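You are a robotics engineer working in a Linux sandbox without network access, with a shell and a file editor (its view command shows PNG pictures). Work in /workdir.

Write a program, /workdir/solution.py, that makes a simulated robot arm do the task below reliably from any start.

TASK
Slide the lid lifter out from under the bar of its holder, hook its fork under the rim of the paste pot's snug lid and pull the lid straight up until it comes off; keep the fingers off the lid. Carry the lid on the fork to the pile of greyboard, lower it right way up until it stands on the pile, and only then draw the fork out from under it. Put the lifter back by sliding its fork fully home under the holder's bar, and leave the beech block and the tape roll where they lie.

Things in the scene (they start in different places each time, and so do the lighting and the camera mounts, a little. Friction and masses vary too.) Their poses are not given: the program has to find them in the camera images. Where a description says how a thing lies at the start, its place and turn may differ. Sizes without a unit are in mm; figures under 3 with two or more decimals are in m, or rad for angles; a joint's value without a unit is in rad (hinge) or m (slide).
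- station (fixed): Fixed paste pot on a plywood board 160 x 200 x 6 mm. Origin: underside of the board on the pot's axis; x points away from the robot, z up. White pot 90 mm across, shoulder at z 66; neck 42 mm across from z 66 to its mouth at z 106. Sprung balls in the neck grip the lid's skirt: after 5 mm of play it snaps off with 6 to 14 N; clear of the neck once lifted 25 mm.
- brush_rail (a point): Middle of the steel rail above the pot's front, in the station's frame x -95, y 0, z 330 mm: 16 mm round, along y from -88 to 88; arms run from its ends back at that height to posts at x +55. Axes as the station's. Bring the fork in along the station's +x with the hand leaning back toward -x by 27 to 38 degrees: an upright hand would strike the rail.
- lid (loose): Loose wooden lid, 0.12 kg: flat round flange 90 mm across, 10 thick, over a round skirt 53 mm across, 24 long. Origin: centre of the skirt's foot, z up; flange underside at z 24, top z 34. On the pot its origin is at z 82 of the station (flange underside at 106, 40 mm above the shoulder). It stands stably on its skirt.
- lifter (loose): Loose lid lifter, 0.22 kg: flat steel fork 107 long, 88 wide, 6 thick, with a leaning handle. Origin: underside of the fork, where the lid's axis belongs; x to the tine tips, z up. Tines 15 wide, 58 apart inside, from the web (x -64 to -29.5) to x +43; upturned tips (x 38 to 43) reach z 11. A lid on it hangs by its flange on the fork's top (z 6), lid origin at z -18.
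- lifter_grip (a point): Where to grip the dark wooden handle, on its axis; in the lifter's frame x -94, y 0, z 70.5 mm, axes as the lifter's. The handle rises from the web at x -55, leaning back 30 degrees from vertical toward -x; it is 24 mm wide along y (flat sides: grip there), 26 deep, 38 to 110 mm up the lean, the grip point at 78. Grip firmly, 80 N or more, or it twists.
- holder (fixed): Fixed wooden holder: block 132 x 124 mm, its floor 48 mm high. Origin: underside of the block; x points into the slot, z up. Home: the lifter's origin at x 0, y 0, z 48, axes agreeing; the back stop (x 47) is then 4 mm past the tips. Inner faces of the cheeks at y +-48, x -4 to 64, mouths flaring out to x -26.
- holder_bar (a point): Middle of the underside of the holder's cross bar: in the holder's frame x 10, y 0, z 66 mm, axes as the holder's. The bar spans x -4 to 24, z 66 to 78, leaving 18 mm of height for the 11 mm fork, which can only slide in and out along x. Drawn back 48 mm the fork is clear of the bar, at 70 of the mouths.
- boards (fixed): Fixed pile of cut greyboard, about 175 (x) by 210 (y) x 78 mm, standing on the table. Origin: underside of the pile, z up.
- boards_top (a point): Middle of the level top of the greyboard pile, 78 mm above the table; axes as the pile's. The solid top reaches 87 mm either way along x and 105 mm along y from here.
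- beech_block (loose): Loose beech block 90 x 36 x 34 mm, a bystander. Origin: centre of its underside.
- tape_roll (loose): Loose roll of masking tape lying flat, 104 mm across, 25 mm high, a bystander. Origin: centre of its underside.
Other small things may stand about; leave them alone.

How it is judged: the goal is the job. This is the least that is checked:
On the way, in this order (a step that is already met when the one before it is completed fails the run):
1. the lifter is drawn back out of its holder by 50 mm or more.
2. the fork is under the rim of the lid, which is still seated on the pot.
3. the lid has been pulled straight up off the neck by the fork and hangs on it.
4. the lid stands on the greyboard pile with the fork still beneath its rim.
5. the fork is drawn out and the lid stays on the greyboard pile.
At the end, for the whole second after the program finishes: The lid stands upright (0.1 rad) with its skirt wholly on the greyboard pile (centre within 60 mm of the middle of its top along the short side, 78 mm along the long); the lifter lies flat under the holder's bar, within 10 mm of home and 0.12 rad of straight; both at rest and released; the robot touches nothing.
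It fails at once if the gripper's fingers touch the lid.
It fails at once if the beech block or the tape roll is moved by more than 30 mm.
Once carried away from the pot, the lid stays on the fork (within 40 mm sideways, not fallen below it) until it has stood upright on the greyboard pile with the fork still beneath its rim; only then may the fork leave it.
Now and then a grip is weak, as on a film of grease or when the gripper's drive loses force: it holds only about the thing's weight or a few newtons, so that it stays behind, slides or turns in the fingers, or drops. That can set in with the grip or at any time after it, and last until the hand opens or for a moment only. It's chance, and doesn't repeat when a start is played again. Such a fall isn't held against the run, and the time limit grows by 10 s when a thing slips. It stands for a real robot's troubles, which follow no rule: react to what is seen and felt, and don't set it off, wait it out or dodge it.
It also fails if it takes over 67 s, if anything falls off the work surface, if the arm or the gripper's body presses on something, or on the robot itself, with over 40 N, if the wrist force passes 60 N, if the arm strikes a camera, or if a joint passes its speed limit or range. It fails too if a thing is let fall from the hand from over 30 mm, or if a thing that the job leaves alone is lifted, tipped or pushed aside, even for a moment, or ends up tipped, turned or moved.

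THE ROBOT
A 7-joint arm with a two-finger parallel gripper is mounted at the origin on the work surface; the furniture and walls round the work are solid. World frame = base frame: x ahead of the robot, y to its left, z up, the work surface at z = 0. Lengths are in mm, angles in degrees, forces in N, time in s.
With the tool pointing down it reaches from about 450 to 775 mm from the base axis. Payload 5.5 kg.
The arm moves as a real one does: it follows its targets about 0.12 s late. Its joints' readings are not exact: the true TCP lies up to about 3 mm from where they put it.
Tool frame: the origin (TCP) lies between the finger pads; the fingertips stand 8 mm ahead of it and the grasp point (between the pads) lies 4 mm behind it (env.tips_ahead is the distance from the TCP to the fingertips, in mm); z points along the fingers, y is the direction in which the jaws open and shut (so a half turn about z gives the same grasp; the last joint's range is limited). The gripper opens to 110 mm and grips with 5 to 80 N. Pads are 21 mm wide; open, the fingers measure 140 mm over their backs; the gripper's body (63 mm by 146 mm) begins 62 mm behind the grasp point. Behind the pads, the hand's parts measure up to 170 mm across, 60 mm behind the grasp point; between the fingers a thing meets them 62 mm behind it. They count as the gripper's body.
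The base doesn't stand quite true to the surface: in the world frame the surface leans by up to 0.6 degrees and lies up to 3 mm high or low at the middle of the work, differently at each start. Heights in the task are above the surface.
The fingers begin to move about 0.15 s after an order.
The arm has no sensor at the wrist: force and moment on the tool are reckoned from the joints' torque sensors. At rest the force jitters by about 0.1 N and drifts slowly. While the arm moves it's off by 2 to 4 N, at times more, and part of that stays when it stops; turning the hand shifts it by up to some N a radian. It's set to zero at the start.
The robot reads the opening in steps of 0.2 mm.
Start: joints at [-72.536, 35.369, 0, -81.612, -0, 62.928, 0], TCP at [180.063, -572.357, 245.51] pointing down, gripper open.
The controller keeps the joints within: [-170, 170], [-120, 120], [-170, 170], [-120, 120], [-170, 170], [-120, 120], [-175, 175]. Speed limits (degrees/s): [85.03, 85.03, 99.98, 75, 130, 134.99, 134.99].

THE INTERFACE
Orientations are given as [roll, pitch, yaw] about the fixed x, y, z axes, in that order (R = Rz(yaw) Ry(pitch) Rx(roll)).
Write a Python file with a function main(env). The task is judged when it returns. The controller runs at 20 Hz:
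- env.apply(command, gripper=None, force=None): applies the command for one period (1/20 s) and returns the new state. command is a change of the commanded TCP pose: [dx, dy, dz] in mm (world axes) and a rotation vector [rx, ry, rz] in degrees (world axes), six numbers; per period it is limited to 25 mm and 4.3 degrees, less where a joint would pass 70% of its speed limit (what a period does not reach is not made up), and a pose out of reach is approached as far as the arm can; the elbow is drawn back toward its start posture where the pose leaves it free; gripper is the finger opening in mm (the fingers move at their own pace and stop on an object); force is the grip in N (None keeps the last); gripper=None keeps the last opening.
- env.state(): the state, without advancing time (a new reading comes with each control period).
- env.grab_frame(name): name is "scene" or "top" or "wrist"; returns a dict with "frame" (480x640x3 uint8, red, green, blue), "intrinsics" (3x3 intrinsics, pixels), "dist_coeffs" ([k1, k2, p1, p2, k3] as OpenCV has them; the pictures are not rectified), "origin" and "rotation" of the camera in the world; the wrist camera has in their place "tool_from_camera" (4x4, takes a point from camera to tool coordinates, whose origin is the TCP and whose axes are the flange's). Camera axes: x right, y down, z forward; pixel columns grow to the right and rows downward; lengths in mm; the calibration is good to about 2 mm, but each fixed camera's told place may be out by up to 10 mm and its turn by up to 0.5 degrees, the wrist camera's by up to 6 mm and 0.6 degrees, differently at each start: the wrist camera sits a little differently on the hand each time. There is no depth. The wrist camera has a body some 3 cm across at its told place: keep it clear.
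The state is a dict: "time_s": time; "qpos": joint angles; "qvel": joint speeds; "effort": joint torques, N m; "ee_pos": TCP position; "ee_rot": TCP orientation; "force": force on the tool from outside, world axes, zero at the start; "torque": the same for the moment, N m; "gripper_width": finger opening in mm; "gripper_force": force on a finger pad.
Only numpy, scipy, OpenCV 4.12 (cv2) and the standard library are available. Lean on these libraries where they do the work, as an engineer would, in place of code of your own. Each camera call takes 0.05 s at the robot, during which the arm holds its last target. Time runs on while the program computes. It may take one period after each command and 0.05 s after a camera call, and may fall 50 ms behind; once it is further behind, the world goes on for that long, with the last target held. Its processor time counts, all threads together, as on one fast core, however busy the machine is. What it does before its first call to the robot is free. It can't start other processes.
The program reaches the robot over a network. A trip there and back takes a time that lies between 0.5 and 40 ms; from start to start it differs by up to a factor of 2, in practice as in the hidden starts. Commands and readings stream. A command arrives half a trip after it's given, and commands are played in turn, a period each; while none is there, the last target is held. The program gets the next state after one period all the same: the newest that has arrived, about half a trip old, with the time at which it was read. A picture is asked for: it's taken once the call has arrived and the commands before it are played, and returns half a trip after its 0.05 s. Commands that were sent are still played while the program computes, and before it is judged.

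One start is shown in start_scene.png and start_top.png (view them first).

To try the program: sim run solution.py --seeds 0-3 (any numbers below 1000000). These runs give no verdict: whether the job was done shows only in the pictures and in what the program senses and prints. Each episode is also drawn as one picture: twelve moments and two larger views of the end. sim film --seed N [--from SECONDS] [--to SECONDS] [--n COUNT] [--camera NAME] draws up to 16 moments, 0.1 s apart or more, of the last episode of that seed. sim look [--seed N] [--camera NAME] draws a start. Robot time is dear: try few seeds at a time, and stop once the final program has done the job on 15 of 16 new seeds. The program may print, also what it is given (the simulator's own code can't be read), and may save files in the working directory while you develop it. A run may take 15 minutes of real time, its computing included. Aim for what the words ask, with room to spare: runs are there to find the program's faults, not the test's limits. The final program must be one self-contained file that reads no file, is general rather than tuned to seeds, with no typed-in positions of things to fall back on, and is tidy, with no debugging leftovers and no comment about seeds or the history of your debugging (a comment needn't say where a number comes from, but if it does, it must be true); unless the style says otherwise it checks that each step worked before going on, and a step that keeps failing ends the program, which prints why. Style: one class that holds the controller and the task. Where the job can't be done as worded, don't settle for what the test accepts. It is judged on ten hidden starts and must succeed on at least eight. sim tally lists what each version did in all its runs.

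View /workdir/start_scene.png

View /workdir/start_top.png

```bash
cd /workdir; ls -la; sim --help; sim run --help; sim look --help; sim film --help; nproc; python3 -c "import cv2,scipy,numpy;print(cv2.__version__,scipy.__version__,numpy.__version__)"
```

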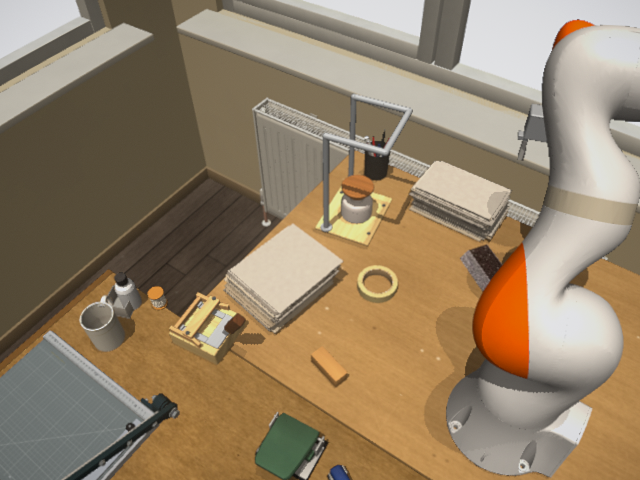

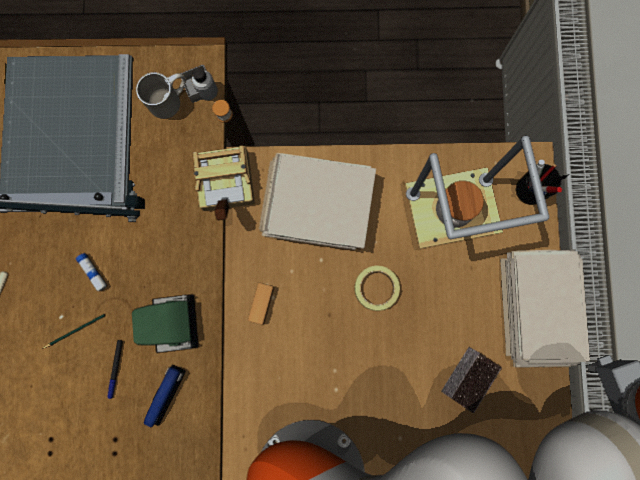

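```text
total 920
drwxr-xr-x  3 agent agent   4096 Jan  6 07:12 .
drwxr-xr-x 23 root  root    4096 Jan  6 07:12 ..
drwxr-xr-x  2 agent agent   4096 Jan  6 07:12 pics
-rw-r--r--  1 agent agent 413675 Jan  1  1970 start_scene.png
-rw-r--r--  1 agent agent 515965 Jan  1  1970 start_top.png
usage: sim [-h] {run,look,film,tally} ...

positional arguments:
  {run,look,film,tally}

options:
  -h, --help            show this help message and exit
usage: sim run [-h] [--seeds SEEDS] [--film] program

positional arguments:
  program

options:
  -h, --help     show this help message and exit
  --seeds SEEDS
  --film
usage: sim look [-h] [--seed SEED] [--camera CAMERA]

options:
  -h, --help       show this help message and exit
  --seed SEED
  --camera CAMERA
usage: sim film [-h] [--seed SEED] [--from START] [--to STOP] [--n N]
                [--camera CAMERA]

options:
  -h, --help       show this help message and exit
  --seed SEED
  --from START
  --to STOP
  --n N
  --camera CAMERA
4
4.12.0 1.16.1 2.3.5
```

```bash
cd /workdir; for s in 0 1 2 3 4 5 6 7; do sim look --seed $s --camera top; done; sim look --seed 0 --camera wrist; ls pics; sim tally
```

```text
picture: /workdir/pics/look_1.png
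picture: /workdir/pics/look_2.png
picture: /workdir/pics/look_3.png
picture: /workdir/pics/look_4.png
picture: /workdir/pics/look_5.png
picture: /workdir/pics/look_6.png
picture: /workdir/pics/look_7.png
picture: /workdir/pics/look_8.png
picture: /workdir/pics/look_9.png
look_1.png
look_2.png
look_3.png
look_4.png
look_5.png
look_6.png
look_7.png
look_8.png
look_9.png
no runs yet
```

```bash
cd /workdir; python3 -c "
import cv2,numpy as np
I=[cv2.imread(f'pics/look_{i}.png') for i in range(1,10)]
print([i.shape for i in I])
I=[cv2.resize(i,(640,480)) for i in I]
cv2.imwrite('m.png',np.vstack([np.hstack(I[i*3:i*3+3]) for i in range(3)]))"
```

View /workdir/m.png

```text
[(480, 640, 3), (480, 640, 3), (480, 640, 3), (480, 640, 3), (480, 640, 3), (480, 640, 3), (480, 640, 3), (480, 640, 3), (480, 640, 3)]
```

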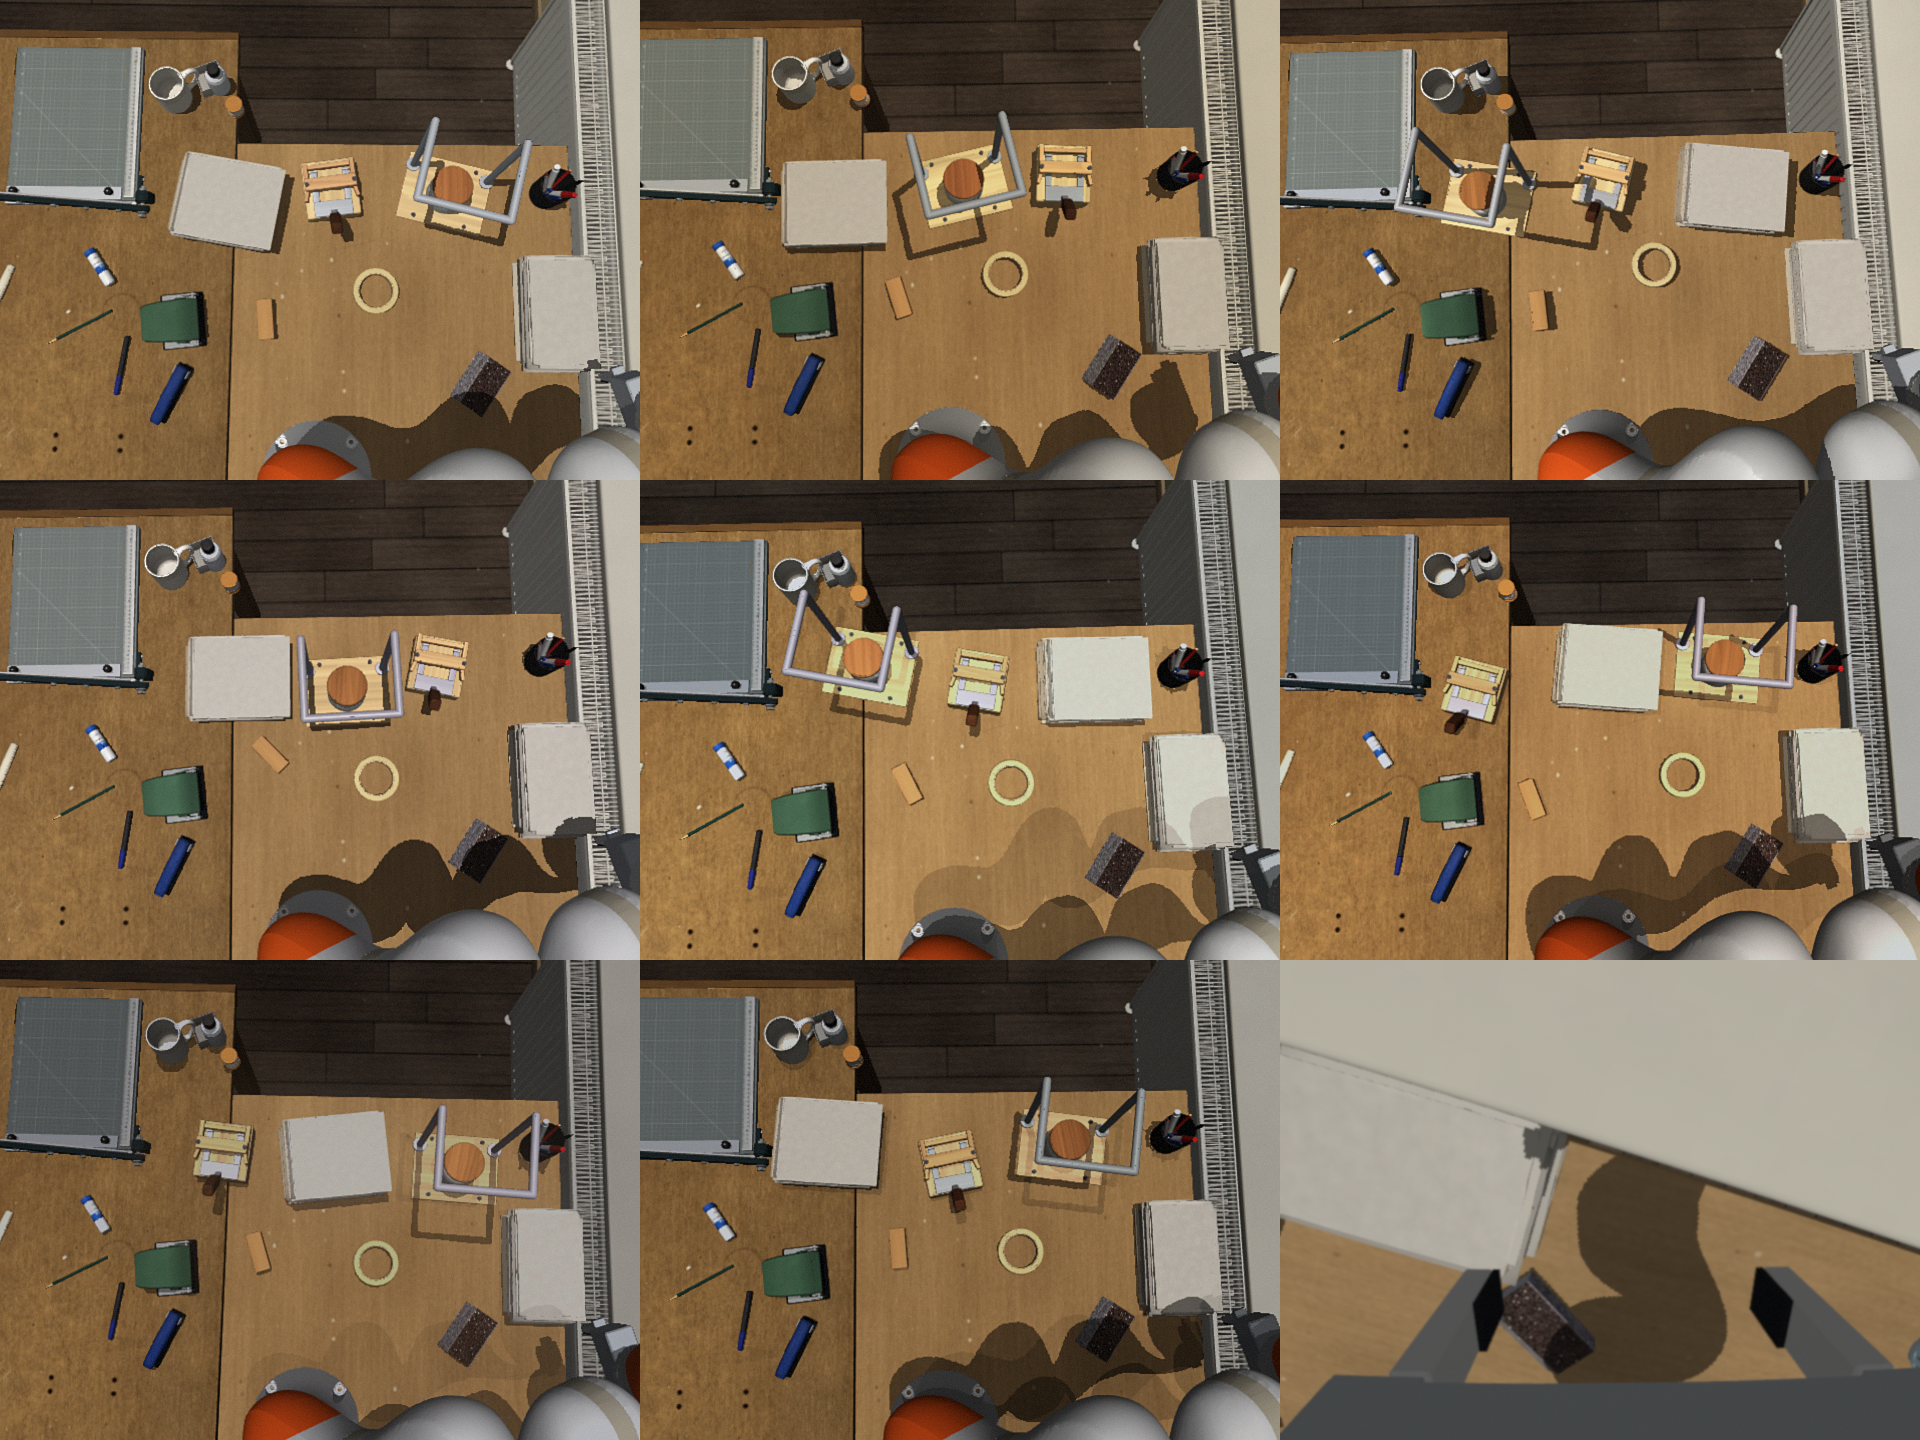

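```bash
cd /workdir; mkdir -p data; cat > probe0.py <<'E'
import pickle,os,numpy as np
def main(env):
    d={n:env.grab_frame(n) for n in('top','scene','wrist')}
    d['state']=env.state()
    k=len(os.listdir('data'))
    import time
    pickle.dump(d,open(f'data/s_{time.time():.3f}.pkl','wb'))
    np.set_printoptions(precision=3,suppress=True)
    for n in('top','scene','wrist'):
        print(n,{k:v for k,v in d[n].items() if k!='frame'})
    print(d['state'],env.tips_ahead,[a for a in dir(env)])
E
time sim run probe0.py --seeds 0-1; ls data
```

```text
seed 0: ran (1.5 s)
  peaks (forces smoothed over 0.04 s; joint_speed as a share of its limit): {'wrist_N': 0.03, 'joint_speed': 0.0}
  printed:
    top {'intrinsics': array([[648.053,   0.   , 330.179],
           [  0.   , 648.053, 231.778],
           [  0.   ,   0.   ,   1.   ]]), 'dist_coeffs': array([0.027, 0.   , 0.   , 0.   , 0.   ]), 'origin': array([ 334.453,  -33.659, 1506.594]), 'rotation': array([-171.753,    0.217,  -90.012])}
    scene {'intrinsics': array([[547.451,   0.   , 320.126],
           [  0.   , 547.451, 242.959],
           [  0.   ,   0.   ,   1.   ]]), 'dist_coeffs': array([-0.088,  0.   ,  0.   ,  0.   ,  0.   ]), 'origin': array([  44.715,  569.879, 1140.692]), 'rotation': array([-140.798,    1.109, -146.395])}
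    wrist {'intrinsics': array([[354.387,   0.   , 321.587],
           [  0.   , 354.387, 245.878],
           [  0.   ,   0.   ,   1.   ]]), 'dist_coeffs': array([-0.052,  0.   ,  0.   ,  0.   ,  0.   ]), 'tool_from_camera': array([[   0.001,    0.952,    0.307,  -79.196],
           [  -1.   ,    0.001,    0.   ,    9.656],
           [  -0.   ,   -0.307,    0.952, -128.369],
           [   0.   ,    0.   ,    0.   ,    1.   ]])}
    {'time_s': 0.1917, 'qpos': array([-72.536,  35.369,  -0.   , -81.612,  -0.   ,  62.928,   0.   ]), 'qvel': array([-0.018, -0.007, -0.012,  0.055, -0.053,  0.065, -0.02 ]), 'effort': array([ -0.094, -60.013,  -0.53 ,  24.711,  -0.63 ,   0.013,   0.003]), 'ee_pos': array([ 180.061, -572.358,  245.508]), 'ee_rot': array([-180.   ,    0.091,  107.463]), 'force': array([0.072, 0.009, 0.013]), 'torque': array([ 0.004,  0.   , -0.   ]), 'gripper_force': 0.0, 'gripper_width': 110.594} 8.0 ['Unreachable', '__class__', '__delattr__', '__dict__', '__dir__', '__doc__', '__eq__', '__format__', '__ge__', '__getattribute__', '__getstate__', '__gt__', '__hash__', '__init__', '__init_subclass__', '__le__', '__lt__', '__module__', '__ne__', '__new__', '__reduce__', '__reduce_ex__', '__repr__', '__setattr__', '__sizeof__', '__str__', '__subclasshook__', '__weakref__', 'apply', 'grab_frame', 'state', 'tips_ahead']
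seed 1: ran (1.48 s)
  peaks (forces smoothed over 0.04 s; joint_speed as a share of its limit): {'wrist_N': 0.02, 'joint_speed': 0.0}
  printed:
    top {'intrinsics': array([[648.053,   0.   , 330.179],
           [  0.   , 648.053, 231.778],
           [  0.   ,   0.   ,   1.   ]]), 'dist_coeffs': array([0.027, 0.   , 0.   , 0.   , 0.   ]), 'origin': array([ 341.414,  -33.635, 1497.472]), 'rotation': array([-173.602,   -0.14 ,  -91.09 ])}
    scene {'intrinsics': array([[547.451,   0.   , 320.126],
           [  0.   , 547.451, 242.959],
           [  0.   ,   0.   ,   1.   ]]), 'dist_coeffs': array([-0.088,  0.   ,  0.   ,  0.   ,  0.   ]), 'origin': array([  71.817,  596.393, 1136.533]), 'rotation': array([-140.606,   -0.081, -143.11 ])}
    wrist {'intrinsics': array([[354.387,   0.   , 321.587],
           [  0.   , 354.387, 245.878],
           [  0.   ,   0.   ,   1.   ]]), 'dist_coeffs': array([-0.052,  0.   ,  0.   ,  0.   ,  0.   ]), 'tool_from_camera': array([[   0.001,    0.952,    0.307,  -79.197],
           [  -1.   ,    0.001,    0.   ,    9.663],
           [  -0.   ,   -0.307,    0.952, -128.372],
           [   0.   ,    0.   ,    0.   ,    1.   ]])}
    {'time_s': 0.1833, 'qpos': array([-72.536,  35.369,  -0.   , -81.612,  -0.   ,  62.928,  -0.   ]), 'qvel': array([-0.019,  0.015,  0.012,  0.018, -0.026, -0.095, -0.016]), 'effort': array([  0.502, -60.155,  -0.299,  24.71 ,  -0.622,  -0.007,  -0.005]), 'ee_pos': array([ 180.066, -572.36 ,  245.511]), 'ee_rot': array([-180.   ,    0.092,  107.464]), 'force': array([0.065, 0.044, 0.046]), 'torque': array([-0.011,  0.007,  0.006]), 'gripper_force': 0.0, 'gripper_width': 110.594} 8.0 ['Unreachable', '__class__', '__delattr__', '__dict__', '__dir__', '__doc__', '__eq__', '__format__', '__ge__', '__getattribute__', '__getstate__', '__gt__', '__hash__', '__init__', '__init_subclass__', '__le__', '__lt__', '__module__', '__ne__', '__new__', '__reduce__', '__reduce_ex__', '__repr__', '__setattr__', '__sizeof__',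 '__str__', '__subclasshook__', '__weakref__', 'apply', 'grab_frame', 'state', 'tips_ahead']
2 run
s_1799219656.014.pkl
s_1799219656.530.pkl

real	0m6.558s
user	0m0.024s
sys	0m0.024s
```

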